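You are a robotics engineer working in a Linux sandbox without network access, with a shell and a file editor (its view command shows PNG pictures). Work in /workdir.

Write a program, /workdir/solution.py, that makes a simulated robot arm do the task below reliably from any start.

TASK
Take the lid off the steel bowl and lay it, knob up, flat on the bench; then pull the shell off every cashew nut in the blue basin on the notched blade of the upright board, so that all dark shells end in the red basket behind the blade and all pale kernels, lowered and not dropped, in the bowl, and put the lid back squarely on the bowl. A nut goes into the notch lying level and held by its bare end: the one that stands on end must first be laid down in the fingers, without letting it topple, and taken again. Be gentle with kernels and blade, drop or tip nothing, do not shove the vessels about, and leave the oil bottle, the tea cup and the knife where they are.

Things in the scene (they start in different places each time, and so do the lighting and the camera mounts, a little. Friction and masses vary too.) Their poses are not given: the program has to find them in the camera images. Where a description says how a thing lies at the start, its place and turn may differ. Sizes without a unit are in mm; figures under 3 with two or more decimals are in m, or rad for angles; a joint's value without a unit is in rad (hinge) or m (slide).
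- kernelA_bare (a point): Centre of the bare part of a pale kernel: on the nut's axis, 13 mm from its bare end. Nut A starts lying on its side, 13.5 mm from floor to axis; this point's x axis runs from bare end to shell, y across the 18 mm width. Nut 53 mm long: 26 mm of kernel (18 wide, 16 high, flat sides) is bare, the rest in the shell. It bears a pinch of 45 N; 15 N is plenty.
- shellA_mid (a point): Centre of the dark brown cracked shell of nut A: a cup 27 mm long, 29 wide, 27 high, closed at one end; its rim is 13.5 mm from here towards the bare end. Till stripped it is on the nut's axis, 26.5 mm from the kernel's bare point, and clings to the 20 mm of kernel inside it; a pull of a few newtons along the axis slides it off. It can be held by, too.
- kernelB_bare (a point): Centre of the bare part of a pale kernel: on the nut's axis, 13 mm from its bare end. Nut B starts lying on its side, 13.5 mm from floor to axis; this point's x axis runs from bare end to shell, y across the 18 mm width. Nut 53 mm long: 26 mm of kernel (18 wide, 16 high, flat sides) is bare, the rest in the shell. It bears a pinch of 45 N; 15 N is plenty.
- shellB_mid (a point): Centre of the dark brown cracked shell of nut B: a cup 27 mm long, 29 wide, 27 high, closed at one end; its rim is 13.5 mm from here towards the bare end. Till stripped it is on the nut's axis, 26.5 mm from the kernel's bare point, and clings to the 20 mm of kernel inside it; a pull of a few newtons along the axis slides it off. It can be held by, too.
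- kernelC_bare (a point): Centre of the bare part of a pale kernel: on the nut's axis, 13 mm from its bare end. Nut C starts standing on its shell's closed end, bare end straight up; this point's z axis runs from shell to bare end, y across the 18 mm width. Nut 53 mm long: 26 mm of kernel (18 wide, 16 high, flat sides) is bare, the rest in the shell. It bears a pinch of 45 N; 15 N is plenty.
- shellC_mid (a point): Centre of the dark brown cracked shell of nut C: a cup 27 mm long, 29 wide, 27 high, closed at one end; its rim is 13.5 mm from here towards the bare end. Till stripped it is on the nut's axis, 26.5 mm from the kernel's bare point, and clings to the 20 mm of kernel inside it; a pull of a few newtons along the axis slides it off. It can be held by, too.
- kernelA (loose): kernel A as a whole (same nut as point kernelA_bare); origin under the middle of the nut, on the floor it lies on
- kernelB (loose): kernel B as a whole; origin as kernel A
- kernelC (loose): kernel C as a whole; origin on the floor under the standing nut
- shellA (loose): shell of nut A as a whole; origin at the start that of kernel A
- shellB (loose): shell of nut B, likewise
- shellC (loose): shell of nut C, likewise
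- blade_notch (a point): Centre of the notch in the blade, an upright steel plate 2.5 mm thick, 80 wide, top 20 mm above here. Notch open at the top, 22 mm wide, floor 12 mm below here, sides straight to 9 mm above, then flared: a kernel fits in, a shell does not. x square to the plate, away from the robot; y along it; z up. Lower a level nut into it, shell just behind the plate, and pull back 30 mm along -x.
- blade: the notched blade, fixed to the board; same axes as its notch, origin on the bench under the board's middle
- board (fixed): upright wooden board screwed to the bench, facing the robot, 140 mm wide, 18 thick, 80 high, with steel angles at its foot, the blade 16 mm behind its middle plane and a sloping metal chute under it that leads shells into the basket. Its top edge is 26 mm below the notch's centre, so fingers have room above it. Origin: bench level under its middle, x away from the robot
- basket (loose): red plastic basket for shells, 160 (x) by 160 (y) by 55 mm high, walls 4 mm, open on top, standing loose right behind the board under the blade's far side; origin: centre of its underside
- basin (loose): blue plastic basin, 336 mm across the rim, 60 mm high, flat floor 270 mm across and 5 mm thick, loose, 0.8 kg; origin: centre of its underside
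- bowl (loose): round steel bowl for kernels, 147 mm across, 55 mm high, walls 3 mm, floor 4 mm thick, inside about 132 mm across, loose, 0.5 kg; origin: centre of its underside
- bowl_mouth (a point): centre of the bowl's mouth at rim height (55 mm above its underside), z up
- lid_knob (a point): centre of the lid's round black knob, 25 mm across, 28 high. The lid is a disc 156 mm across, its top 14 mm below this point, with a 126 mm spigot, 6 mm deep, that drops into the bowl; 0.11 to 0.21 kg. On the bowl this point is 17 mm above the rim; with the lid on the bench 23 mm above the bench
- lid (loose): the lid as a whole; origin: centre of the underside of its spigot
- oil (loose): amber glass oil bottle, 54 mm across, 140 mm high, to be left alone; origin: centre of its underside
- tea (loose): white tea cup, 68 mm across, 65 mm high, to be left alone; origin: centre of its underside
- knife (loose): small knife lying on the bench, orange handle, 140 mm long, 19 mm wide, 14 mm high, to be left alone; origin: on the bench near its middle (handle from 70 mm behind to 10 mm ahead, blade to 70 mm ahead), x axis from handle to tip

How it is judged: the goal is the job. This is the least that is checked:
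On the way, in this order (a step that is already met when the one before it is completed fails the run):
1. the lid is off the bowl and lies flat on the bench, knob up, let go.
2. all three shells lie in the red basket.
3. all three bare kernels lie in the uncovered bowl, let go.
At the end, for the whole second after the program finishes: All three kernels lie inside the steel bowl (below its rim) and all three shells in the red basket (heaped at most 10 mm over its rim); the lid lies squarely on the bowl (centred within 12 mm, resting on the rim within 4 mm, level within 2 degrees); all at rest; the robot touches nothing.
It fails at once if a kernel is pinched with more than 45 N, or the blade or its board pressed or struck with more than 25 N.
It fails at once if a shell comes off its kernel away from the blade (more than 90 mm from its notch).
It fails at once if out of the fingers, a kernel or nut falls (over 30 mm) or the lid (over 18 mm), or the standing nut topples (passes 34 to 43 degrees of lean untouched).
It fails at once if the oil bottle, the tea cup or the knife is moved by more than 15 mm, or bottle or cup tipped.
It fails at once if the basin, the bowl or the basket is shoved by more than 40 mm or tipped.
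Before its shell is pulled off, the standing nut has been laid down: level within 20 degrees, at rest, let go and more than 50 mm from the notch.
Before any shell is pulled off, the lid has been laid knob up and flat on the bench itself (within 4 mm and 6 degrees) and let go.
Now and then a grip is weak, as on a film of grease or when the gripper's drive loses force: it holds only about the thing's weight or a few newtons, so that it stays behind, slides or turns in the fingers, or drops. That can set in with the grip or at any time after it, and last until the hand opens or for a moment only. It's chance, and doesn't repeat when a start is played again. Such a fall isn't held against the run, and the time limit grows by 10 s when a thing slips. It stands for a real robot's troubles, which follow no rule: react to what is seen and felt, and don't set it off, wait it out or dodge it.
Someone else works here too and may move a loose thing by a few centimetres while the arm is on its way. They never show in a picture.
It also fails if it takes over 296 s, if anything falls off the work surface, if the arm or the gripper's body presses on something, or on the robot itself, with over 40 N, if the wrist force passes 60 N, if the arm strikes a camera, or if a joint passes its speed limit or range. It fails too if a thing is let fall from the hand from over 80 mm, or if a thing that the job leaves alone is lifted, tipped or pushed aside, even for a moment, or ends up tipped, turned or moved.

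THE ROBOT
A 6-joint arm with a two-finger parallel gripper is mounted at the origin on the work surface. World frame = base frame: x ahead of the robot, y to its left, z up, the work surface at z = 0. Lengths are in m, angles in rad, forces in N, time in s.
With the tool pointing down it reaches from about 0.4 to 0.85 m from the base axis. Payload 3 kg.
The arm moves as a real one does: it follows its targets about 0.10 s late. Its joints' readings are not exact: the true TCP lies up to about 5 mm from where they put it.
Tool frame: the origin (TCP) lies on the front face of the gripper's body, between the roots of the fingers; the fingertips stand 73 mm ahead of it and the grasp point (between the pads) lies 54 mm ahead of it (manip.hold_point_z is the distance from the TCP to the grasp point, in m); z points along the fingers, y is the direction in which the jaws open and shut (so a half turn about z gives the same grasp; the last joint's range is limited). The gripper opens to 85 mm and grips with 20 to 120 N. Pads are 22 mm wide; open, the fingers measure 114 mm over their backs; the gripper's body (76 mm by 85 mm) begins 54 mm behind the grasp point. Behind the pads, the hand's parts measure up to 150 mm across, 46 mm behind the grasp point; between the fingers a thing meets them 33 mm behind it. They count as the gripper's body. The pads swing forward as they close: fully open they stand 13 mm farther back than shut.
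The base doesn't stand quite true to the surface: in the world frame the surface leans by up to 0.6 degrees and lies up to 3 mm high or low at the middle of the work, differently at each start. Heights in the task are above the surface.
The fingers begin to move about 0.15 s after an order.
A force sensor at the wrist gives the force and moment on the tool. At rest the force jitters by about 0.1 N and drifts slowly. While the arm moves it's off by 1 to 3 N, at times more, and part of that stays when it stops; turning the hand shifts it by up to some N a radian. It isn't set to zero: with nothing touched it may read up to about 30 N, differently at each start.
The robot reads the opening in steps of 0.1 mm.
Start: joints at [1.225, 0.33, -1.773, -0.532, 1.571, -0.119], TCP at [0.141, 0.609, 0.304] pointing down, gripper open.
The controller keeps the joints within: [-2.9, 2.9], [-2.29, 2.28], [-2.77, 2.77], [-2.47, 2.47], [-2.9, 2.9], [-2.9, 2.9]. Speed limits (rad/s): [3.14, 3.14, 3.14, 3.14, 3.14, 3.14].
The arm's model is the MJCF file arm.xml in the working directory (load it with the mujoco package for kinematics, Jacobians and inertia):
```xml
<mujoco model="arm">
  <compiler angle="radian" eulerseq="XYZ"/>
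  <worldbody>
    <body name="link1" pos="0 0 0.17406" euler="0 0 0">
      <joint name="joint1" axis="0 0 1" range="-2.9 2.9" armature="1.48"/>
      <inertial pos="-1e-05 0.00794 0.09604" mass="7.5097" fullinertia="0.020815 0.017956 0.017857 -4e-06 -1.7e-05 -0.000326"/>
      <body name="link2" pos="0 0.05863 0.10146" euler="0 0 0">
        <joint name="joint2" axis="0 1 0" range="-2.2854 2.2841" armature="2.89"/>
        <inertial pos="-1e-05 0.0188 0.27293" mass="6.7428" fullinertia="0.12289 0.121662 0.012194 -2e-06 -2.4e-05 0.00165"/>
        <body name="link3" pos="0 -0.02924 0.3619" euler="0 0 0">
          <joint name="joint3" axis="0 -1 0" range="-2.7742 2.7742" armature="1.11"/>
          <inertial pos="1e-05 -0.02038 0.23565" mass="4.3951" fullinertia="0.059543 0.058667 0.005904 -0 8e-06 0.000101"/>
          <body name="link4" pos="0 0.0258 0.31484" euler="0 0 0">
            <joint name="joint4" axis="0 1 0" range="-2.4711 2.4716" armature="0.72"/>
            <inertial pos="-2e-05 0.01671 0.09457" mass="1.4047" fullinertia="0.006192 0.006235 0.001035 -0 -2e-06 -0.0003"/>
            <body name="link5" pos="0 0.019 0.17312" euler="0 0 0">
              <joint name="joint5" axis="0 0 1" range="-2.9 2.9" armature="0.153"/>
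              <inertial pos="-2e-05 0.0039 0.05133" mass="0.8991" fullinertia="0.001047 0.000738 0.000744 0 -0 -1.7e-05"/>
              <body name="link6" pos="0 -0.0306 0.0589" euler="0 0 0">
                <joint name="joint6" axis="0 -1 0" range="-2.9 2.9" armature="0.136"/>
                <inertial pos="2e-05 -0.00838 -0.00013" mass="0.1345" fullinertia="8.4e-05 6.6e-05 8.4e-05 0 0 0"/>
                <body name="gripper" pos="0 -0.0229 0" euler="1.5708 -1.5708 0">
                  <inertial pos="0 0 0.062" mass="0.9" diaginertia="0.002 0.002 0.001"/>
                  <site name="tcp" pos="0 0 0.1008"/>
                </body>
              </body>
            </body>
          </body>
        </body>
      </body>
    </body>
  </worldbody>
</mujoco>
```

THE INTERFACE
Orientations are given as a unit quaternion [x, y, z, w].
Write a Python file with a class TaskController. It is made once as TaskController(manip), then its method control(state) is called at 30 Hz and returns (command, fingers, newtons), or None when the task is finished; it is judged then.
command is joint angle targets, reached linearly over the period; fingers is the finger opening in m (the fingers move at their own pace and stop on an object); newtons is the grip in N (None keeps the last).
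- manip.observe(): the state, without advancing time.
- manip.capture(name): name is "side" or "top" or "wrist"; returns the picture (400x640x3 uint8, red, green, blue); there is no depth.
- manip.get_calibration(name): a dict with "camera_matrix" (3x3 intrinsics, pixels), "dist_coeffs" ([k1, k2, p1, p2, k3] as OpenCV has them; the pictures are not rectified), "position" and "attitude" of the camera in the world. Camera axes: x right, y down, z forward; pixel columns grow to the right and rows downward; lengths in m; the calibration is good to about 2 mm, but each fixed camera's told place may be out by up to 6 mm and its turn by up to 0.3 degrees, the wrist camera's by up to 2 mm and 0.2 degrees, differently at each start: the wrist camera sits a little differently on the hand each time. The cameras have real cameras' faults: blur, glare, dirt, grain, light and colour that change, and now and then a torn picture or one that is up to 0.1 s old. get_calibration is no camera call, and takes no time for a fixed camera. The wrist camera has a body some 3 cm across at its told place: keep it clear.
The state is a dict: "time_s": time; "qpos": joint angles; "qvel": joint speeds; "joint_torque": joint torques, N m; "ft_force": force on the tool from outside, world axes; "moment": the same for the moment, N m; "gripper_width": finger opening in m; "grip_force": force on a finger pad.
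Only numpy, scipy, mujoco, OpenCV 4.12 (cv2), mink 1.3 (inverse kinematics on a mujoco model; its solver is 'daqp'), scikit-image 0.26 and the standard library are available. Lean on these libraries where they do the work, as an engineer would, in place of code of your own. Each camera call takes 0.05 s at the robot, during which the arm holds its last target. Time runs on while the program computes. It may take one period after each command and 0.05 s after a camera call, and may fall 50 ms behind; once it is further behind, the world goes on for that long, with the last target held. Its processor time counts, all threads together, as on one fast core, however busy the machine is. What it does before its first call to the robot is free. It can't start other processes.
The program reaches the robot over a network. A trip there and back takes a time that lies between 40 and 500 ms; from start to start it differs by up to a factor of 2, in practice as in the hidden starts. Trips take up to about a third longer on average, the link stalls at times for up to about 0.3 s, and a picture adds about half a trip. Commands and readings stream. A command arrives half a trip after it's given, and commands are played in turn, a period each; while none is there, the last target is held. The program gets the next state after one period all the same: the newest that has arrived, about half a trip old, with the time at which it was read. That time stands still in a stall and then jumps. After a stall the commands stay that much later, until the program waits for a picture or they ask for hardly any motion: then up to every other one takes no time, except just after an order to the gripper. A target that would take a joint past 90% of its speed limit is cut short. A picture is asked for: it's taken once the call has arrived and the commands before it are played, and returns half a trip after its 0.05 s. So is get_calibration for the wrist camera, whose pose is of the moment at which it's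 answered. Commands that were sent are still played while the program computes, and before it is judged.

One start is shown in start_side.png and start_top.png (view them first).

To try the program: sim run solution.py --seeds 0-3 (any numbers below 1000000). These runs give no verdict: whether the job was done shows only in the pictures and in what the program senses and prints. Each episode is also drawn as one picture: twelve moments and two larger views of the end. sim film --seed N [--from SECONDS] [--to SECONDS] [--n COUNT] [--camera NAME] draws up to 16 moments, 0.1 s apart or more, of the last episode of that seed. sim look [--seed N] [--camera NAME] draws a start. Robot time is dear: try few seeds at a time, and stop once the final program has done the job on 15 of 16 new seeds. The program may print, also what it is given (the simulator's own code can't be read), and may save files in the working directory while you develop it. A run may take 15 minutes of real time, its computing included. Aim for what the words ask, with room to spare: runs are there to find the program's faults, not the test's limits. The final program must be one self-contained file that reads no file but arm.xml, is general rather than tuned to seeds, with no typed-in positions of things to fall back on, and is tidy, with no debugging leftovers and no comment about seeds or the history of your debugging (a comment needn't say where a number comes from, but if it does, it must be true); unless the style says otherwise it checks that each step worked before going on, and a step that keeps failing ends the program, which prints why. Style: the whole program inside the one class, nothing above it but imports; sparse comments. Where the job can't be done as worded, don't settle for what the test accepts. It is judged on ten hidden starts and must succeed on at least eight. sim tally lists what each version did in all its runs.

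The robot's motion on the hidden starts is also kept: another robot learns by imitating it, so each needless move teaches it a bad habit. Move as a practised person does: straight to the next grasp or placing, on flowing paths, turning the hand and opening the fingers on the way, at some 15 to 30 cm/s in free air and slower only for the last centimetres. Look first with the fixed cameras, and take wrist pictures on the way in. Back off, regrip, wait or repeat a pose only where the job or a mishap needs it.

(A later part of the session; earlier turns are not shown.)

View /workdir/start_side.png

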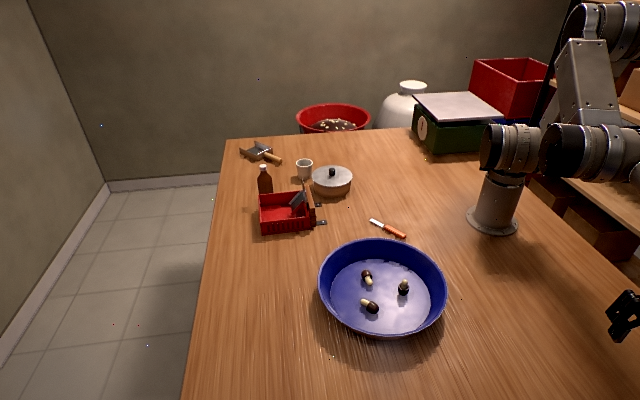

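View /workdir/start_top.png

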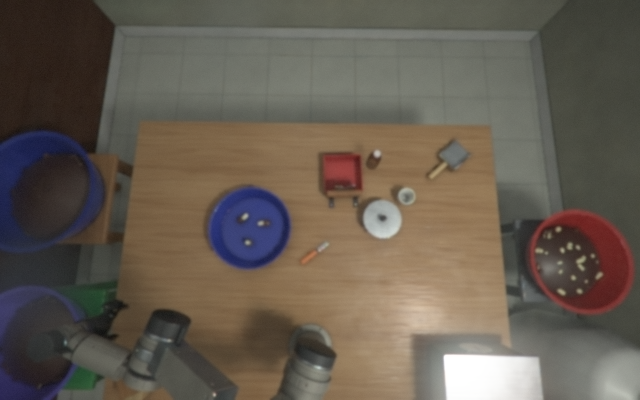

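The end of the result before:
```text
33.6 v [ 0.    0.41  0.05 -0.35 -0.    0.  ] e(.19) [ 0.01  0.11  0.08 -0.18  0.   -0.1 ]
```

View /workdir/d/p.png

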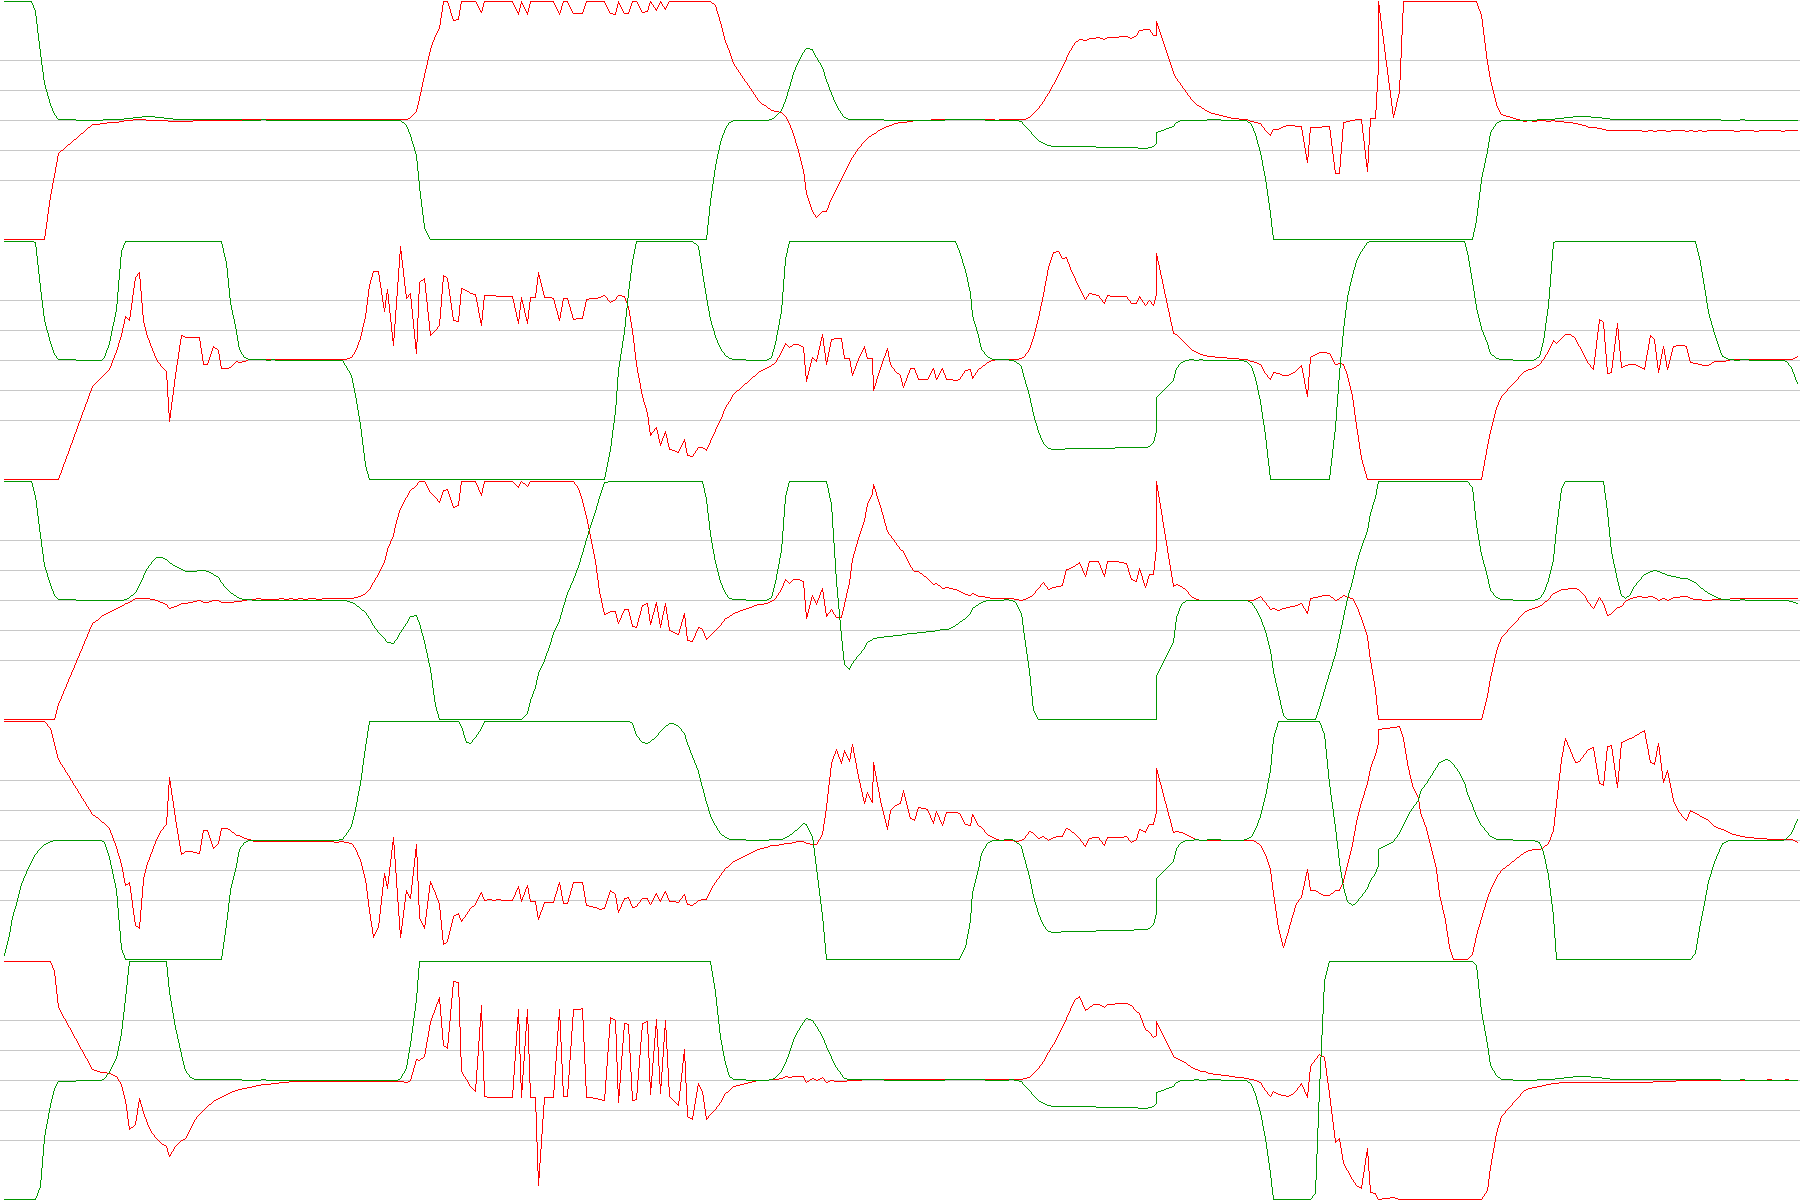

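```bash
cd /workdir; cat > dev/t5.py <<'E'
from show import *
dr=[]
for k in ('0.68586','0.69155'):
    L,c=load(k)
    for f in L['fits']:
        if f['n']=='find_held' and f['a'][0]=='kernel':
            dr.append(L['views'][f['i']][1])
sheet([dr[0],dr[2],dr[-2],dr[-1]],2)
# kernel model from pictures of kernels lying in the bowl and held
import fit1
from fit1 import ring,ball,pack,put
for k in ('0.68586','0.69155'):
    L,c=load(k)
    for f in L['fits']:
        if f['n']=='find_held' and f['a'][0]=='kernel':
            w=L['views'][f['i']]; v=c.make_view(*w[:4]); n,x,m=max(f['all'],key=lambda a:a[2]); u=dict(v,im=w[1],w=w[3])
            def sh(x,k):
                g=x[6:]; P,pt=pack([np.vstack([ball(-18.4,-.9,8.25),ring(-7,8.3,1.15)]),np.vstack([ring(-7,8.3,1.15),ring(0,g[3],g[4])]),np.vstack([ring(0,g[3],g[4]),ball(*g[:3])])],[0,0,0]); return put(P/1000,x),pt
            y,a,b=fit1.fit([u],sh,[*x,12,-.9,8,8.2,1],[.002,.002,.0005,.05,.001,.001,2,1,1,1,1],(4,3,2,2)); print(y[6:],round(a,2),round(m,2),(y[:3]-v['tip'])@v['axes']*1000)
E
python dev/t5.py
```

View /workdir/d/v.png

```text
[11.48 -0.82  8.52  7.9   0.9 ] 0.78 0.49 [21.96  0.22 -7.2 ]
[11.31 -0.73  8.58  7.83  0.93] 0.74 0.48 [21.94  0.25 -7.19]
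[11.6  -0.85  8.09  8.32  1.21] 0.79 0.51 [21.46  0.26 -6.97]
[11.24 -1.02  8.33  8.16  1.53] 0.72 0.42 [19.56  0.16 -7.17]
[11.4  -1.01  8.31  8.18  1.49] 0.78 0.46 [19.51  0.16 -7.07]
[11.62 -0.63  8.3   8.56  1.3 ] 0.94 0.58 [20.02  0.13 -7.47]
[11.42 -0.75  8.51  8.6   1.43] 0.86 0.57 [20.5   0.23 -7.51]
[11.35 -0.74  8.55  8.47  1.28] 0.9 0.58 [20.08 -0.24 -7.71]
```

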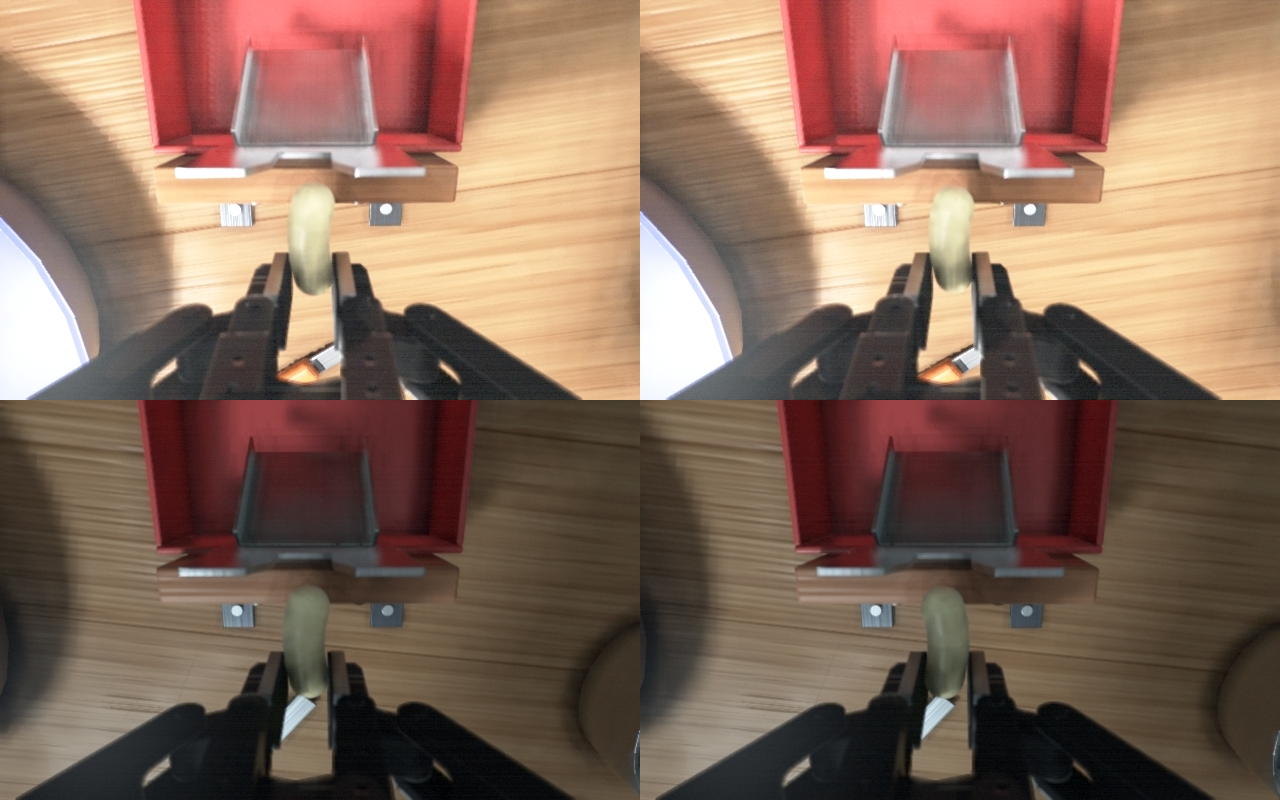

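```bash
cd /workdir; python - <<'E'
import re
def sub(f,a,b):
    s=open(f).read(); assert a in s,(f,a); open(f,'w').write(s.replace(a,b))
h='dev/p0_head.py'
sub(h,"FAST, NEAR, SLOW = 0.26, 0.10, 0.035","FAST, BRISK, NEAR, SLOW, CREEP = 0.27, 0.16, 0.08, 0.035, 0.01")
sub(h,"    GRIP_BACK = 0.020\n","    BARE_GRIP = 0.020\n    GRIP_N = 20.0\n    DEAD_BAND = 0.0023\n")
sub(h,"""        self.opening, self.newtons = 0.085, 20.0
        self.held_width = None
        self.levels = []
""","""        self.rest, self.sense, self.lead = self.q.copy(), np.zeros(6), np.zeros(6)
        self.opening, self.held_width, self.stale = 0.085, None, 0
        self.levels, self.nuts, self.failed_grasps = [], [], []
""")
sub(h,"""        self.state = state
        try:""","""        self.stale = self.stale + 1 if state["time_s"] == self.state["time_s"] else 0
        self.state = state
        moved = abs(state["qpos"] - self.rest) > 3e-4
        self.sense[moved] = np.sign(state["qpos"] - self.rest)[moved]
        self.rest[moved] = np.asarray(state["qpos"])[moved]
        try:""")
sub(h,"return self.q.copy(), self.opening, self.newtons","return self.q + self.lead, self.opening, self.GRIP_N")
v='dev/p3_vision.py'
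sub(v,"dome(12, 8, -0.9)","dome(11.4, 8.4, -0.8)")
sub(v,"            total = np.zeros((n, n, 2), np.float32)\n","")
m='dev/p4_motion.py'
s=open(m).read()
a=s.index("    def tick(self):")
s=s[:a]+'''    def clearance(self, pose, opening, avoid=()):
        """Least distance from the hand and its camera to the vessels, the board and the given things."""
        def ring(centre, radius, z):
            t = np.arange(0, 2 * np.pi, 0.006 / radius)
            return np.c_[centre[0] + radius * np.cos(t), centre[1] + radius * np.sin(t), np.full(len(t), z)]

        def frame(origin, x0, x1, y, z0, z1):
            corners = np.array([(x0, y, z0), (x1, y, z1), (x1, -y, z1), (x0, -y, z0), (x0, y, z0)])
            return self.place(np.linspace(corners[:-1], corners[1:], 25).reshape(-1, 3), origin)

        points = [ring(self.basin, 0.135 + 0.033 * t, 0.06 * t) for t in (0.2, 0.4, 0.6, 0.8, 1)]
        points += [ring(self.bowl, 0.07, z) for z in (0.015, 0.035, 0.055)]
        points += [frame(self.basket, -0.08, 0.08, 0.08, z, z) for z in (0.015, 0.035, 0.055)]
        points += [frame(self.board, -0.025, -0.007, 0.07, z, z) for z in (-0.09, -0.07, -0.05, -0.026)]
        points += [frame(self.board, 0, 0, 0.04, 0, 0.02), frame(self.board, 0, 0.06, 0.03, -0.015, -0.065)]
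        points += [ring(thing, 0.014, self.RISE[name] + z) for name, thing in avoid for z in (0.012, 0.03)]
        local = (np.vstack(points) - pose[:3]) @ self.hand_axes(pose)
        w = opening / 2
        boxes = np.array([(0, 0, -0.025, 0.012, w + 0.014, 0.025), (0, 0, -0.07, 0.018, w + 0.033, 0.024),
                          (0, 0, -0.17, 0.04, 0.044, 0.097), (0.074, 0.005, -0.142, 0.02, 0.02, 0.02)])
        outside = abs(local[:, None] - boxes[:, :3]) - boxes[:, 3:]
        return (np.linalg.norm(np.maximum(outside, 0), axis=2) + np.minimum(outside.max(2), 0)).min()

    def route(self, goal, height):
        """Legs that rise to a height and cross to the goal, passing high wherever the blade is near."""
        start = self.above(self.pose, max(0.0, height - self.pose[2]))
        legs = [(start, self.BRISK)]
        line = np.linspace(start, goal, 21)
        x, y, _ = ((line[:, :3] - self.board[:3]) @ self.turn(self.board)).T
        close = np.flatnonzero((x > -0.11) & (abs(y) < 0.15) & (line[:, 2] < 0.16))
        for i in sorted({*close[:1], *close[-1:]}):
            legs.append((np.r_[line[i, :2], 0.16, line[i, 3:]], self.FAST))
        return legs + [(goal, self.FAST)]

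    def tick(self):
        yield
        if self.held_width and self.state["gripper_width"] < self.held_width - 0.007:
            self.held_width = None

    def pause(self, seconds):
        for _ in range(round(seconds / self.DT)):
            yield from self.tick()

    def glide(self, *legs, guard=None, blend=0.55, opening=None, lead=0.0):
        """Flows through (pose, speed) legs and sets the opening after the first.

        With a guard in N, the last leg ends at a contact and True is returned.
        """
        poses = np.array([self.pose] + [pose for pose, _ in legs])
        lengths = np.linalg.norm(np.diff(poses, axis=0) * (1, 1, 1, 0.14, 0.2), axis=1)
        times = np.r_[0, np.cumsum(lengths / [speed for _, speed in legs] + 1e-6)]
        window = np.hanning(round(blend / self.DT) + 2)[1:-1]
        clock = np.arange(2 - len(window), times[-1] / self.DT + len(window)) * self.DT
        path = np.stack([np.convolve(np.interp(clock, times, column), window / window.sum(), "valid")
                         for column in poses.T], 1)
        cleared, armed = ((times[[1, -2]] + blend / 2) / self.DT).astype(int)
        carrying, forces = self.held_width, [self.state["ft_force"]]
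        for i, pose in enumerate(np.vstack([path] + [path[-1]] * (4 if guard else 0))):
            step, self.pose = pose - self.pose, pose
            self.q = self.inverse(pose, self.q)
            self.lead = lead * np.clip(min(i + 1, len(path) - 1 - i) / 3, 0, 1)
            if opening and i >= cleared:
                self.opening = opening
            yield from self.tick()
            while guard and i >= armed and self.stale > 1 and legs[-1][1] < self.SLOW:
                yield from self.tick()
            if carrying and not self.held_width:
                self.lead = 0.0
                for share in np.linspace(0.8, 0.1, 5):
                    self.pose = self.pose + share * step * (1, 1, step[2] > 0, 1, 1)
                    self.q = self.inverse(self.pose, self.q)
                    yield
                raise self.Mishap("it slipped out of the fingers")
            forces.append(self.state["ft_force"])
            if guard and i >= armed and np.linalg.norm(forces[-1] - np.median(forces[max(0, armed - 6):], 0)) > guard:
                self.pose = np.r_[self.forward(self.state["qpos"])[0], pose[3:]]
                self.q, self.lead = self.inverse(self.pose, self.q), 0.0
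                yield from self.pause(0.1)
                return True
        return False

    def grip(self, width):
        self.opening = 0.0
        before, widths = self.state["gripper_width"], []
        for _ in range(60):
            yield
            if not self.stale:
                widths.append(self.state["gripper_width"])
            if len(widths) > 3 and widths[-1] < before - 0.002 and np.ptp(widths[-3:]) < 0.0003:
                break
        if not width - 0.004 < widths[-1] < width + 0.009:
            raise self.Mishap(f"the fingers closed to {widths[-1] * 1000:.1f} mm")
        self.held_width = min(width, widths[-1])

    def release(self, opening):
        self.opening, self.held_width = opening, None
        for _ in range(45):
            yield
            if self.state["gripper_width"] > opening - 0.003:
                break

    def look(self, camera="wrist", settle=0.17):
        carrying = self.held_width
        yield from self.pause(settle)
        if carrying and not self.held_width:
            raise self.Mishap("it slipped out of the fingers")
        image = self.manip.capture(camera)
        self.state = self.manip.observe()
        self.view = self.make_view(camera, image, self.state["qpos"], self.state["gripper_width"])

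    def see(self, finder, *arguments, **how):
        """Runs a finder on a fresh picture, and on a second one if the first gave nothing."""
        for _ in range(2):
            yield from self.look(**how)
            found = finder(self.view, *arguments)
            if found is not None:
                return found
        return None
'''
open(m,'w').write(s)
f='dev/p2_find.py'
sub(f,"""        x, y, _ = self.in_board(point)
        if np.linalg.norm((point[:2] - self.basin[:2])) < 0.15:
            return self.BASIN_FLOOR
        if np.linalg.norm(point[:2] - self.bowl[:2]) < 0.07 or (0 < x < 0.16 and abs(y) < 0.08):
            return self.VESSEL_FLOOR
        if np.linalg.norm(point[:2] - self.lid[:2]) < 0.078:
            return self.LID_ON_BENCH
        return 0.0
""","""        \"\"\"Height of whatever a nut at this point lies on.\"\"\"
        in_basket = np.all(abs((point[:3] - self.basket[:3]) @ self.turn(self.basket))[:2] < 0.08)
        if self.apart(point, self.basin) < 0.15:
            return self.level(point) + self.BASIN_FLOOR
        if self.apart(point, self.bowl) < 0.07 or in_basket:
            return self.level(point) + self.VESSEL_FLOOR
        return self.level(point) + self.LID_ON_BENCH * (self.apart(point, self.lid) < 0.078)
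""")
sub(f,"""    def in_board(self, point):
        return (point[:3] - self.board[:3]) @ self.turn(self.board)
""","""    @staticmethod
    def apart(a, b):
        return np.linalg.norm(a[:2] - b[:2])
""")
sub(f,"""        board = np.r_[centre, self.NOTCH_Z, yaw, 0, 0]
        board[:3] -= 0.075 * self.heading(yaw)
""","""        basket = np.r_[centre, 0, yaw, 0, 0]
        board = np.r_[self.place((-0.075, 0, self.NOTCH_Z), basket), yaw, 0, 0]
""")
sub(f,"(basin, board, lid) if","(basin, basket, board, lid) if")
sub(f,"basin, board and lid","basin, basket, board and lid")
sub(f,"floor = self.floor(point) + self.level(point)","floor = self.floor(point)")
sub(f,"""        floor = self.floor(pose)
        pose = np.r_[self.onto(view, pose[:3], floor + self.level(pose) + self.RISE[name]), pose[3:]]
""","""        pose = np.r_[self.onto(view, pose[:3], self.floor(pose) + self.RISE[name]), pose[3:]]
""")
s=open(f).read()
a=s.index("    def find_piece("); b=s.index("    def find_lid(")
s=s[:a]+'''    def pieces(self, view, point, names, radius, count):
        """Yields the nuts or kernels seen round a point as (name, pose), the likeliest first."""
        matches = self.scan(view, self.guesses(point, names), radius, 0.002, 0.05, count)
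        for name, pose, score in sorted(matches, key=lambda m: self.apart(m[1], point) - 0.2 * m[2]):
            if score > 0.5:
                pose, match = self.refine(view, name, pose)
                if match > 0.55 and abs(pose[2] - self.RISE[name] - self.floor(pose)) < 0.012:
                    yield name, pose

    def find_piece(self, view, point, names, radius=0.06, count=3):
        """A nut or kernel that is neither one of the waiting nuts nor in the bowl."""
        for name, pose in self.pieces(view, point, names, radius, count):
            waiting = any(self.apart(pose, other) < min(0.035, self.apart(pose, point)) for _, other in self.nuts)
            if not waiting and self.apart(pose, self.bowl) > 0.07:
                return name, pose
        return None

'''+s[b:]
a=s.index("    def find_held(")
s=s[:a]+'''    def find_held(self, view, name):
        """The pose of the nut or kernel in the fingers, if it still lies about as it was taken."""
        start = self.held_pose(view, self.offset)
        spread = (0.003, 0.003, 0.001, 0.1, 0.1, 0.3)
        fits = [self.fit(view, name, start + (0, 0, 0, 0, 0, roll), spread, (8, 4, 2, 2))
                for roll in np.arange(4) * np.pi / 2]
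        pose, match = max(fits, key=lambda fit: fit[1])
        return pose if match > (0.5 if name == "lying" else 0.38) else None

    def shell_is_on(self, view):
        probes = self.place([(x, y, 0) for x in (-0.01, 0.011) for y in (-0.003, 0, 0.003)],
                            self.held_pose(view, self.offset))
        neck, end = self.sample(view["pale"], self.project(view, probes)[None]).reshape(2, 3).mean(1)
        return end < neck - 0.1

    def find_held_lid(self, view):
        start = self.held_pose(view, (0, 0, -0.006))
        fits = [self.fit(view, "lid", start - (0, 0, sag, 0, 0, 0), (0.003, 0.003, 0.005, 0, 0.05, 0.05), (10, 5, 2, 2))
                for sag in (0, 0.01)]
        lid, match = max(fits, key=lambda fit: fit[1])
        bowl = self.find_bowl(self.without(view, "lid", lid))
        return None if bowl is None else (lid if match > 0.4 else start, bowl)

'''
open(f,'w').write(s)
E
cat > dev/p1_task.py <<'E'
    # ---- the job ----

    def run(self):
        yield from self.look_round()
        yield from self.persist("taking the lid off", 5, self.lid_off)
        for slot in range(3):
            self.nuts.sort(key=lambda nut: (nut[0] == "standing", self.apart(nut[1], self.board)))
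            self.piece, self.lost = self.nuts.pop(0), False
            yield from self.persist(f"shelling nut {slot + 1}", 9, self.shell_nut, slot)
        yield from self.persist("putting the lid back", 5, self.lid_on)
        print(f"Done in {self.state['time_s']:.1f} s")

    def persist(self, what, tries, step, *arguments):
        """Repeats a step until it returns True."""
        reason = "it had to be taken again too often"
        for _ in range(tries):
            try:
                if (yield from step(*arguments)):
                    return
            except self.Mishap as mishap:
                reason = mishap
                print(f"At {self.state['time_s']:.1f} s, {what}: {mishap}")
        raise RuntimeError(f"{what} keeps failing: {reason}")

    def look_round(self):
        # The finger pads show how the wrist camera really sits on the hand.
        for _ in range(3):
            yield from self.look(settle=0)
            on_hand = dict(self.view, **self.cameras["wrist"], clear=np.ones_like(self.view["clear"]))
            shift, match = self.fit(on_hand, "pads", np.zeros(6), (0.002, 0.002, 0.002, 0, 0, 0), (8, 5, 3, 2))
            if match > 0.6:
                self.cameras["wrist"]["p"] -= shift[:3]
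                break
        found = yield from self.see(self.survey, camera="top", settle=0)
        if found is None:
            raise RuntimeError("the top camera does not show the basin, the basket and the lid")
        self.basin, self.basket, self.board, self.lid = found
        self.bowl, self.covered, self.board_known = self.lid.copy(), None, False
        self.spot = self.free_spot(self.view)
        self.nuts = yield from self.see(self.find_nuts, camera="side", settle=0)
        if self.nuts is None:
            raise RuntimeError("the side camera does not show three nuts")

    # ---- the lid ----

    def sight_lid(self, yaw):
        for height in (0.085, 0.17):
            hover = np.r_[self.lid[:2], self.lid[2] + height, yaw, 0]
            yield from self.glide(*self.route(hover, 0.08), opening=0.055)
            lid = yield from self.see(self.find_lid, self.lid)
            if lid is not None:
                self.lid = lid
                return
        raise self.Mishap("the lid is not in sight, knob up")

    def take_lid(self):
        up = self.turn(self.lid)[:, 2]
        yaw, pitch = self.pose[3], 0.0
        if up[2] < np.cos(0.1):
            yaw = self.outward(self.lid) + self.wrap(np.arctan2(up[1], up[0]) - self.outward(self.lid), np.pi)
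            pitch = -np.arcsin(up @ self.heading(yaw))
        grasp = np.r_[self.lid[:3] + 0.006 * up, yaw, pitch]
        if (yield from self.glide((grasp + np.r_[0.042 * up, 0, 0], self.BRISK), (grasp, self.NEAR), guard=8, blend=0.4)):
            raise self.Mishap("the fingers met something above the lid")
        yield from self.grip(0.024)

    def carry_lid(self, *legs, **how):
        try:
            return (yield from self.glide(*legs, **how))
        finally:
            self.lid = np.r_[self.pose[:2], np.clip(self.pose[2] - 0.04, 0.01, 0.05), 0, 0, 0]

    def lid_off(self):
        yield from self.sight_lid(self.outward(self.lid))
        if self.covered is None:
            self.covered = self.lid.copy()
            self.levels.append((*self.lid[:2], self.lid[2] - self.LID_ON_BOWL))
            self.bowl = np.r_[self.lid[:2], self.lid[2] - self.LID_ON_BOWL + self.RIM_Z, 0, 0, 0]
            self.spot = self.free_spot(self.overview)
        elif (self.apart(self.lid, self.bowl) > 0.16 and self.turn(self.lid)[2, 2] > np.cos(0.04)
              and self.lid[2] < self.level(self.lid) + self.LID_ON_BENCH + 0.004):
            return True
        yield from self.take_lid()
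        height = self.bowl[2] + 0.036
        lifted = self.above(self.pose, max(0.015, height + 0.003 - self.pose[2]))
        down = np.r_[self.spot, self.level(self.spot) + self.LID_ON_BENCH + 0.006, self.pose[3], 0]
        touched = yield from self.carry_lid(
            (lifted, self.NEAR * 1.3), (np.r_[down[:2], height, down[3:]], self.FAST * 0.8),
            (self.above(down, 0.018), self.BRISK), (self.above(down, 0.004), self.NEAR * 0.7),
            (self.above(down, -0.007), self.CREEP), guard=2.5)
        self.lid = np.r_[self.spot, down[2] - 0.006, 0, 0, 0]
        settled = touched and self.pose[2] < down[2] + 0.0045
        yield from self.release(0.042)
        return settled

    def lid_on(self):
        # The lid comes in sideways, so that the wrist camera sees the bowl beside it.
        across = np.arctan2(*(self.bowl[:2] - self.spot)[::-1]) + np.pi / 2
        yaw = self.outward(self.bowl) + self.wrap(across - self.outward(self.bowl), np.pi)
        if self.apart(self.pose, self.lid) > 0.001 or self.pose[2] < self.lid[2] + 0.07:
            yield from self.sight_lid(yaw)
        if self.lid_is_on():
            return True
        yield from self.take_lid()
        height = self.bowl[2] + 0.033
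        side = self.heading(yaw + np.pi / 2)[:2]
        side *= np.sign(side @ (self.spot - self.bowl[:2]))
        yield from self.carry_lid((self.above(self.pose, max(0.015, height - self.pose[2])), self.BRISK),
                                  (np.r_[self.bowl[:2] + 0.06 * side, height, yaw, 0], self.FAST * 0.8))
        found = yield from self.see(self.find_held_lid)
        if found is None:
            print("The bowl is hidden behind the lid; going by where it was last seen")
        lid, self.bowl = found or (self.held_pose(self.view, (0, 0, -0.006)), self.bowl)
        down = np.r_[self.bowl[:3] + self.view["tip"] - lid[:3] + (0, 0, self.LID_ON_BOWL - self.RIM_Z), yaw, 0]
        yield from self.carry_lid((self.above(down, 0.02), self.BRISK * 0.8), (self.above(down, 0.007), self.SLOW),
                                  (self.above(down, -0.004), self.CREEP * 1.2), guard=2.5, blend=0.4)
        self.lid = np.r_[self.bowl[:2], self.covered[2:]]
        yield from self.release(0.055)
        yield from self.sight_lid(yaw)
        return self.lid_is_on()

    def lid_is_on(self):
        return (self.apart(self.lid, self.bowl) < 0.007 and abs(self.lid[2] - self.covered[2]) < 0.0025
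                and np.linalg.norm(self.lid[4:] - self.covered[4:]) < 0.04)

    # ---- the nuts ----

    def shell_nut(self, slot):
        if self.lost and (yield from self.search(slot)):
            return True
        self.lost = True
        yield from self.approach()
        name, pose = self.piece
        if name == "standing":
            yield from self.pick_standing(pose)
            return (yield from self.lay_down(np.pi / 2 - self.STAND_TILT))
        by_bare_end = yield from self.pick(name, pose)
        if name == "lying":
            if not by_bare_end:
                return (yield from self.lay_down(self.pose[4]))
            if not (yield from self.strip()):
                self.offset = np.array([self.BARE_GRIP, 0, 0.007])
                return (yield from self.lay_down(0.0, drag=True))
        return (yield from self.deposit(slot))

    def hover_pose(self, name, pose):
        if name == "standing":
            yaw = self.outward(pose)
            return np.r_[pose[:3] - 0.05 * self.heading(yaw) + (0, 0, 0.055), yaw, 0]
        yaw = self.hand_yaw(pose, pose[3])
        if name == "kernel":
            yaw = self.outward(pose) + self.wrap(pose[3] - self.outward(pose), np.pi)
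        hover = np.r_[pose[:3] - self.BARE_GRIP * self.heading(yaw) + (0, 0, 0.065), yaw, 0]
        while self.clearance(hover, self.OPEN) < 0.008:
            hover[2] += 0.02
        return hover

    def approach(self):
        name, pose = self.piece
        yield from self.glide(*self.route(self.hover_pose(name, pose), 0.08), opening=self.OPEN)
        found = yield from self.see(self.find_piece, pose, ("kernel",) if name == "kernel" else ("lying", "standing"))
        if found is None:
            raise self.Mishap("nothing lies where it was seen")
        name, pose = self.piece = found
        if self.apart(pose, self.basin) < 0.15:
            _, basin, score = self.scan(self.view, [("basin", self.basin)], 0.06, 0.004, 0.18)[0]
            self.basin = basin if score > 0.2 else self.basin
            if name == "lying" and self.apart(pose, self.basin) < 0.11:
                self.levels.append((*pose[:2], pose[2] - self.RISE[name] - self.BASIN_FLOOR))

    def search(self, slot):
        """Looks from above for what was lost, nearest places first. True if it fell into the bowl as a kernel."""
        stripped = self.piece[0] == "kernel"
        names = ("kernel",) if stripped else ("lying", "standing") + ("kernel",) * (self.apart(self.pose, self.board) < 0.08)
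        here = np.r_[self.pose[:2], 0]
        front = self.place((-0.12, 0, 0), self.board)
        places = [self.basket, self.basin, self.bowl, front, (front + self.basin[:3]) / 2, (front + self.bowl[:3]) / 2]
        for place in [here] + sorted(places, key=lambda p: self.apart(p, here)):
            yaw = self.outward(place)
            high = np.r_[place[:2] - 0.03 * self.heading(yaw)[:2], 0.19, yaw, 0]
            yield from self.glide(*self.route(high, 0.08), opening=0.085)
            yield from self.look()
            found = self.find_piece(self.view, place, names, 0.14, 8)
            if found:
                self.piece = found
                return False
            if stripped and self.apart(place, self.bowl) < 0.12:
                inside = self.pieces(self.view, self.bowl, names, 0.06, 3)
                if sum(self.apart(pose, self.bowl) < 0.06 for _, pose in inside) > slot:
                    return True
        if stripped and self.apart(here, self.bowl) < 0.09:
            return True
        raise RuntimeError("what was lost is nowhere in sight")

    def grasps(self, name, pose):
        """Ways to take a lying nut or kernel as (hand pose, grip point on its axis), the plainest first."""
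        floor = pose[2] - self.RISE[name]
        ends = (-self.BARE_GRIP, 0.011) if name == "lying" else (-self.BARE_GRIP, 0.014, -0.003)
        options = []
        for along in ends:
            point = pose[:3] + along * self.heading(pose[3])
            for flip in (0, np.pi):
                yaw = self.hand_yaw(point, pose[3] + flip)
                skew = abs(self.wrap(yaw - pose[3] - flip))
                plain = along < -0.01 and not flip or name == "kernel" and along > 0 and flip
                for pitch in (0, -0.3, 0.3, -0.6, 0.6):
                    z = floor + max(self.RISE[name] - 0.007, 0.0035 + 0.011 * abs(np.sin(pitch)))
                    grasp = np.r_[point[:2], z, yaw, pitch]
                    cost = 2 * (not plain) + 4 * abs(pitch) + 0.3 * abs(yaw - self.pose[3]) + 10 * (skew > self.SKEW)
                    cost += 3 * sum(np.linalg.norm((grasp - old) * (1, 1, 0, 0.02, 0.05)) < 0.01 for old in self.failed_grasps)
                    options.append((cost, grasp, along))
        return [option[1:] for option in sorted(options, key=lambda option: option[0])]

    def pick(self, name, pose):
        """Takes a lying nut or kernel. True if it is held level by its bare end, ready for the blade."""
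        options = self.grasps(name, pose)
        for margin, opening in ((0.003, self.OPEN), (0.001, 0.034), (-0.004, 0.034)):
            grasp, along = next(((grasp, along) for grasp, along in options
                                 if self.clearance(grasp, opening) > margin and self.reachable(grasp)), (None, 0))
            if grasp is not None:
                break
        else:
            raise RuntimeError("it lies where the hand cannot get at it")
        forwards = np.cos(grasp[3] - pose[3]) > 0
        self.offset = np.array([-along if forwards else along, 0, pose[2] - grasp[2]])
        back = np.r_[-self.hand_axes(grasp)[:, 2], 0, 0]
        straight = self.apart(grasp, self.pose) < 0.025 and abs(grasp[3] - self.pose[3]) < 0.4 and not grasp[4]
        lined_up = grasp + back * (0.04 if straight else (self.pose[2] - grasp[2]) / back[2])
        self.opening = opening
        self.failed_grasps.append(grasp)
        if (yield from self.glide((lined_up, self.BRISK if straight else self.FAST), (grasp + 0.022 * back, self.BRISK * 0.8),
                                  (grasp, self.NEAR * 0.8), guard=6, blend=0.4)):
            raise self.Mishap("the fingers met something on the way down")
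        yield from self.grip(0.028 if name == "lying" and along > 0 else 0.0175)
        self.failed_grasps.clear()
        return forwards and along < -0.01 and not grasp[4]

    def standing_grasp(self, pose):
        """A leaning grasp on two flat sides, across the kernel's width if the arm can get there."""
        options = []
        for quarter in range(4):
            turn = self.wrap(pose[3] + quarter * np.pi / 2 - self.outward(pose))
            grasp = np.r_[pose[:2], pose[2] + 0.012, self.outward(pose) + turn, -self.STAND_TILT]
            options.append((2 * (quarter % 2) + abs(turn), grasp))
        for margin in (0.008, 0.0):
            for _, grasp in sorted(options, key=lambda option: option[0]):
                start = grasp - np.r_[0.045 * self.hand_axes(grasp)[:, 2], 0, 0]
                if (min(self.clearance(p, self.OPEN, self.nuts) for p in (grasp, start)) > margin
                        and self.reachable(grasp) and self.reachable(start)):
                    return grasp, start
        raise RuntimeError("the standing nut is out of reach")

    def pick_standing(self, pose):
        grasp, start = self.standing_grasp(pose)
        yield from self.glide((start, self.FAST))
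        found = yield from self.see(self.find_piece, pose, ("standing",))
        if found is None:
            raise self.Mishap("the standing nut is out of sight")
        halfway = (start - grasp) * 0.6
        grasp[:2] = found[1][:2]
        if (yield from self.glide((grasp + halfway, self.NEAR), (grasp, self.NEAR * 0.8), guard=6, blend=0.4)):
            raise self.Mishap("the fingers met something beside the standing nut")
        yield from self.grip(0.0175)
        self.offset = np.array([0.012, 0, 0])

    def lay_down(self, pitch, drag=False):
        """Lays the held nut level in the basin, to be taken again. With drag it may be hanging from the fingers."""
        ahead = -1 if self.offset[0] * (self.held_width - 0.022) > 0 else 1
        floor = self.level(self.basin) + self.BASIN_FLOOR
        pitch += 0.5 * drag
        options = []
        for turn in (-2.1, -1.6, 1.6, 2.1) if pitch > 0.3 or ahead < 0 else (-1.6, -0.8, 0, 0.8, 1.6):
            yaw = self.outward(self.basin) + turn
            for shift in [(0, 0)] + [0.05 * self.heading(a)[:2] for a in np.arange(6) * np.pi / 3]:
                point = self.basin[:2] + shift
                down = np.r_[point, floor + self.RISE["lying"] - self.offset[2] * (not drag), yaw, pitch]
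                nut = np.r_[point + self.offset[0] * self.heading(yaw)[:2], floor + self.RISE["lying"],
                            yaw + np.pi * (ahead < 0), 0, 0]
                room = min([self.clearance(down, self.OPEN, self.nuts), 0.012]
                           + [self.apart(nut, other) - 0.065 for _, other in self.nuts])
                options.append((0.1 * abs(yaw - self.pose[3]) + self.apart(down, self.pose) - 100 * room, down, nut))
        down, nut = next((option[1:] for option in sorted(options, key=lambda option: option[0])
                          if self.reachable(option[1])), (None, None))
        if down is None:
            raise RuntimeError("there is no place to lay the nut down")
        # Coming down backwards levels a nut that has swung down in the fingers.
        sweep = np.r_[0.6 * ahead * self.heading(down[3])[:2], 1, 0, 0]
        if self.apart(self.pose, self.basin) < 0.12 and not self.nuts and self.pose[2] > 0.03:
            legs = [(self.above(self.pose, 0.02), self.NEAR), (down + 0.036 * sweep, self.FAST)]
        else:
            legs = self.route(down + 0.04 * sweep + (0, 0, 0.065, 0, 0), 0.11) + [(down + 0.04 * sweep, self.BRISK)]
        yield from self.glide(*legs, (down + 0.004 * sweep, self.NEAR * 0.8), (self.above(down, -0.003), self.CREEP * 1.5), guard=2.5)
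        yield from self.release(self.OPEN)
        self.piece, self.lost = ("lying", nut), False
        return False

    def at_board(self, ahead, left, up):
        return np.r_[self.place((ahead, left, up), self.board), self.board[3], 0]

    def strip(self):
        """Pulls the shell off on the blade. False if the nut is not held well enough for that."""
        start = self.above(self.pose, max(0.02, 0.085 - self.pose[2]))
        hover, beside = self.at_board(-0.04, 0, 0.045), self.at_board(-0.065, 0.12, 0.045)
        beside[3] += (start[3] - hover[3]) * 0.1 / (self.apart(beside, start) + 0.1)
        if self.apart(start, self.basin) < 0.15:
            legs = [(start, self.BRISK * 1.3), (beside, self.FAST), (hover, self.FAST)]
        else:
            legs = self.route(hover, 0.16)
        yield from self.glide((self.above(self.pose, 0.012), self.NEAR), *legs)
        for _ in range(3):
            nut = yield from self.see(self.find_held, "lying")
            if nut is None or self.state["grip_force"] < 0.4 * self.GRIP_N:
                return False
            ahead, left, up = (nut[:3] - self.view["tip"]) @ self.view["axes"] * (1, -1, -1)
            if not 0.0165 < ahead < 0.026 or abs(self.wrap(nut[3] - self.pose[3])) > 0.12 or abs(nut[4]) > 0.2:
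                return False
            board = self.find_board(self.without(self.view, "lying", nut))
            if board is None:
                continue
            self.board, self.board_known = board, True
            # The plate goes midway between the pads and the shell's rim.
            x, y, z = -(ahead + 0.011) / 2, -0.5 * left, 0.0005 - (up + self.offset[2]) / 2
            blocked = yield from self.glide((self.at_board(x, y, z + 0.043), self.NEAR * 1.3), (self.at_board(x, y, z + 0.034), self.NEAR),
                                            (self.at_board(x, y, z), self.SLOW * 0.95), guard=5, blend=0.35)
            if not blocked and self.state["grip_force"] > 0.4 * self.GRIP_N:
                yield from self.pull(self.at_board(-ahead - 0.03, y, z))
                if (yield from self.see(self.find_held, "kernel")) is None:
                    yield from self.pull(self.at_board(-ahead - 0.046, y, z))
                    yield from self.look()
                if not self.shell_is_on(self.view):
                    self.piece = ("kernel", self.piece[1])
                    return True
            yield from self.glide((self.above(self.pose, hover[2] - self.pose[2]), self.NEAR), (hover, self.NEAR), blend=0.35)
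        return False

    def pull(self, goal):
        # A joint that reverses would first stand still for its friction's dead band, so it is led by that much.
        travel = self.inverse(goal, self.q, 4) - self.q
        lead = self.DEAD_BAND * (np.sign(travel) - self.sense) * np.clip(abs(travel) / 0.005, 0, 1)
        if (yield from self.glide((goal, self.SLOW), guard=14, blend=0.25, lead=lead)):
            print("The pull met too much resistance")

    def deposit(self, slot):
        yaw = self.outward(self.bowl)
        axes = self.turn(np.r_[0, 0, 0, yaw, 0, 0])
        ahead, left = self.SLOTS[slot]
        hover = np.r_[self.bowl[:3] + axes @ (ahead - 0.012, left, 0.055), yaw, 0]
        if self.apart(self.pose, self.board) < 0.08 and self.pose[2] > 0.08:
            yield from self.glide((self.at_board(-0.078, -0.035, 0.02), self.BRISK), (hover, self.FAST))
        else:
            yield from self.glide(*self.route(hover, 0.1))
        bowl = yield from self.see(lambda view: self.find_bowl(self.without(view, "kernel", self.held_pose(view, self.offset))))
        if bowl is None:
            raise RuntimeError("the bowl is not in sight")
        self.bowl = bowl
        kernel = self.find_held(self.view, "kernel")
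        level = kernel is not None and abs(kernel[4]) < 0.2
        reach = (kernel[:3] - self.view["tip"]) @ self.view["axes"][:, 0] if level else self.offset[0]
        down = np.r_[bowl[:3] + axes @ (ahead + self.BARE_GRIP - reach, left, self.VESSEL_FLOOR - self.RIM_Z + 0.002), yaw, 0]
        yield from self.glide((self.above(down, 0.07), self.BRISK), (self.above(down, 0.02 if level else 0.05), self.BRISK),
                              (self.above(down, 0.006 if level else 0.04), self.NEAR * 0.8),
                              (down, self.CREEP * (1.5 if level else 3)), guard=2.5, blend=0.4)
        yield from self.release(0.025)
        return True

E
python - <<'E'
def sub(f,a,b):
    s=open(f).read(); assert a in s,(f,a); open(f,'w').write(s.replace(a,b))
sub('dev/p1_task.py',"        self.spot = self.free_spot(self.view)\n","        self.overview = self.view\n")
sub('dev/p0_head.py',"    GRIP_N = 20.0\n","    GRIP_N, OPEN = 20.0, 0.042\n    SKEW = 0.3\n")
sub('dev/dbg.py',"('take_lid','lid_off','approach','pick','lay_down','strip','deposit','lid_on','grip','release','search','recover')","('lid_off','approach','pick','pick_standing','lay_down','strip','pull','deposit','lid_on','grip','release','search')")
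sub('dev/dbg.py',"if not hasattr(e,'seen'): e.seen=1; print('%.1f MISHAP in %s: %s'%(s.state['time_s'],n,e))","pass")
sub('dev/dbg.py',"""            s.L['cams']=""","""            A=np.array(s.L['log']); w=(A[:,17]<8)&(A[:,23]==0)&(A[:,16]>.012)&(abs(np.gradient(A[:,16]))<2e-4)&(np.roll(A[:,23],14)==0); e=np.flatnonzero(np.diff(np.r_[0,w,0])).reshape(-1,2)
            print('weak:',['%.1f+%.1f'%(A[a,0],(b-a)/30) for a,b in e])
            from scipy.ndimage import median_filter
            F=np.linalg.norm(A[:,13:16]-median_filter(A[:,13:16],(91,1)),axis=1); ev=[x for x in s.L['ev'] if x[1][:2]!='w=' and x[1] not in('grip','release')]+[(1e3,'')]
            print('F:',' '.join('%s=%.0f'%(a[1][:6],F[(A[:,0]>=a[0])&(A[:,0]<=b[0])].max(initial=0)) for a,b in zip(ev,ev[1:]) if a[1]!='approach' or F[(A[:,0]>=a[0])&(A[:,0]<=b[0])].max(initial=0)>6),'gripmax %.0f'%A[:,17].max())
            s.L['cams']=""")
sub('dev/dbg.py',"""    cur=[]
""","""    cur=[]
    def glide(s,*legs,**k):
        r=yield from super().glide(*legs,**k)
        if k.get('guard')==2.5: s.L['ev'].append((s.state['time_s'],'w=[%s%.1f]'%('T' if r else '-',1000*(s.pose[2]-legs[-1][0][2]))))
        return r
    def lid_is_on(s):
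        r=super().lid_is_on()
        if s.apart(s.lid,s.bowl)<.05: print('lid on?',r,(s.lid-s.bowl)[:2]*1000,(s.lid-s.covered)[2]*1000,np.degrees((s.lid-s.covered)[4:]),np.degrees(s.covered[4:]))
        return r
""")
E
python dev/off.py && time sim run dev/dbg.py --seeds 1-4
```

```text
seed 1: ran (81.69 s, 0.48 s of it while the program computed)
  peaks (forces smoothed over 0.04 s; joint_speed as a share of its limit): {'wrist_N': 11.32, 'joint_speed': 0.46}
  printed:
    key 0.69155
    At 72.1 s, putting the lid back: it slipped out of the fingers
    lid on? True [ 0.9346 -0.3975] 0.23792560755206416 [0.0079 0.108 ] [0.8413 0.1839]
    Done in 80.4 s
    weak: ['71.5+0.2']
    F: lid_of=10 pick=1 strip=2 pull=6 deposi=2 pick=1 strip=2 pull=7 deposi=2 pick_s=2 lay_do=6 pick=2 strip=2 pull=6 deposi=2 lid_on=5 lid_on=14 gripmax 23
    lid_off@0 w=24.2 w=[T8.0] approach@10 pick@15 w=17.4 strip@16 pull@22 deposit@23 w=[-0.0] approach@27 pick@32 w=17.4 strip@33 pull@38 deposit@40 w=[-0.0] approach@44 pick_standing@48 w=18.2 lay_down@51 w=[T7.6] approach@54 pick@56 w=17.4 strip@57 pull@62 deposit@64 w=[-0.0] lid_on@68 w=24.2 lid_on@72 w=24.2 w=[T4.2]
seed 2: ran (47.89 s, 0.42 s of it while the program computed)
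  peaks (forces smoothed over 0.04 s; joint_speed as a share of its limit): {'wrist_N': 17.3, 'joint_speed': 0.45}
  printed:
    key 0.68020
    At 46.6 s, shelling nut 3: the standing nut is out of sight
    Traceback (most recent call last):
      File "/workdir/dev/dbg.py", line 43, in control
        try: r=super().control(st)
               ~~~~~~~~~~~~~~~^^^^
      File "/workdir/solution.py", line 64, in control
        next(self.job)
        ~~~~^^^^^^^^^^
      File "/workdir/solution.py", line 80, in run
        yield from self.persist(f"shelling nut {slot + 1}", 9, self.shell_nut, slot)
      File "/workdir/solution.py", line 89, in persist
        if (yield from step(*arguments)):
            ^^^^^^^^^^^^^^^^^^^^^^^^^^^
      File "/workdir/solution.py", line 200, in shell_nut
        if self.lost and (yield from self.search(slot)):
                          ^^^^^^^^^^^^^^^^^^^^^^^^^^^^
      File "/workdir/dev/dbg.py", line 16, in g
        try: r=yield from f(*a,**k)
               ^^^^^^^^^^^^^^^^^^^^
      File "/workdir/solution.py", line 245, in search
        names = ("kernel",) if stripped else ("lying", "standing") + ("kernel",) * (self.apart(self.pose, self.board) < 0.08)
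                                                                     ~~~~~~~~~~~~^~~~~~~~~~~~~~~~~~~~~~~~~~~~~~~~~~~~~~~~~~~~
    TypeError: can't multiply sequence by non-int of type 'numpy.bool'
    weak: ['22.8+0.1']
    F: lid_of=19 pick=2 strip=4 pull=6 deposi=10 pick=2 strip=2 pull=4 deposi=2 pick_s=2 search=0 gripmax 28
    lid_off@1 w=24.2 w=[T5.8] approach@10 pick@14 w=17.4 strip@15 pull@20 deposit@22 w=[T5.1] approach@25 pick@29 w=17.5 strip@31 pull@35 deposit@37 w=[-0.0] approach@41 pick_standing@44 search@47
seed 3: ran (74.88 s, 0.47 s of it while the program computed)
  peaks (forces smoothed over 0.04 s; joint_speed as a share of its limit): {'wrist_N': 30.34, 'joint_speed': 0.75}
  printed:
    key 0.65791
    lid on? True [ 2.2692 -1.2   ] 0.16686719993809496 [-0.3905  0.1918] [-0.4973  0.5678]
    Done in 73.6 s
    weak: []
    F: lid_of=34 pick=1 strip=2 pull=8 deposi=2 pick=1 strip=2 pull=8 deposi=2 pick_s=2 lay_do=9 pick=2 strip=2 pull=5 deposi=4 lid_on=16 gripmax 23
    lid_off@0 w=24.2 w=[T3.9] approach@10 pick@14 w=17.5 strip@15 pull@20 deposit@22 w=[-0.0] approach@26 pick@29 w=17.4 strip@31 pull@35 deposit@37 w=[-0.0] approach@41 pick_standing@44 w=17.7 lay_down@47 w=[T6.9] approach@50 pick@52 w=17.5 strip@54 pull@58 deposit@60 w=[-0.0] lid_on@64 w=24.2 w=[T4.3]
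seed 4: ran (25.74 s, 0.22 s of it while the program computed)
  peaks (forces smoothed over 0.04 s; joint_speed as a share of its limit): {'wrist_N': 23.02, 'joint_speed': 0.67}
  printed:
    key 0.70546
    At 24.4 s, shelling nut 1: the fingers met something on the way down
    Traceback (most recent call last):
      File "/workdir/dev/dbg.py", line 43, in control
        try: r=super().control(st)
               ~~~~~~~~~~~~~~~^^^^
      File "/workdir/solution.py", line 64, in control
        next(self.job)
        ~~~~^^^^^^^^^^
      File "/workdir/solution.py", line 80, in run
        yield from self.persist(f"shelling nut {slot + 1}", 9, self.shell_nut, slot)
      File "/workdir/solution.py", line 89, in persist
        if (yield from step(*arguments)):
            ^^^^^^^^^^^^^^^^^^^^^^^^^^^
      File "/workdir/solution.py", line 200, in shell_nut
        if self.lost and (yield from self.search(slot)):
                          ^^^^^^^^^^^^^^^^^^^^^^^^^^^^
      File "/workdir/dev/dbg.py", line 16, in g
        try: r=yield from f(*a,**k)
               ^^^^^^^^^^^^^^^^^^^^
      File "/workdir/solution.py", line 245, in search
        names = ("kernel",) if stripped else ("lying", "standing") + ("kernel",) * (self.apart(self.pose, self.board) < 0.08)
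                                                                     ~~~~~~~~~~~~^~~~~~~~~~~~~~~~~~~~~~~~~~~~~~~~~~~~~~~~~~~~
    TypeError: can't multiply sequence by non-int of type 'numpy.bool'
    weak: []
    F: lid_of=23 pick_s=3 lay_do=5 pick=25 search=25 gripmax 22
    lid_off@0 w=24.2 w=[T7.0] approach@10 pick_standing@14 w=18.8 lay_down@17 w=[T5.1] approach@21 pick@23 search@24
seed 1 drawn, picture: /workdir/pics/film_18_1.png
seed 2 drawn, picture: /workdir/pics/film_18_2.png
seed 3 drawn, picture: /workdir/pics/film_18_3.png
seed 4 drawn, picture: /workdir/pics/film_18_4.png
4 run

real	1m38.118s
user	0m0.024s
sys	0m0.008s
```

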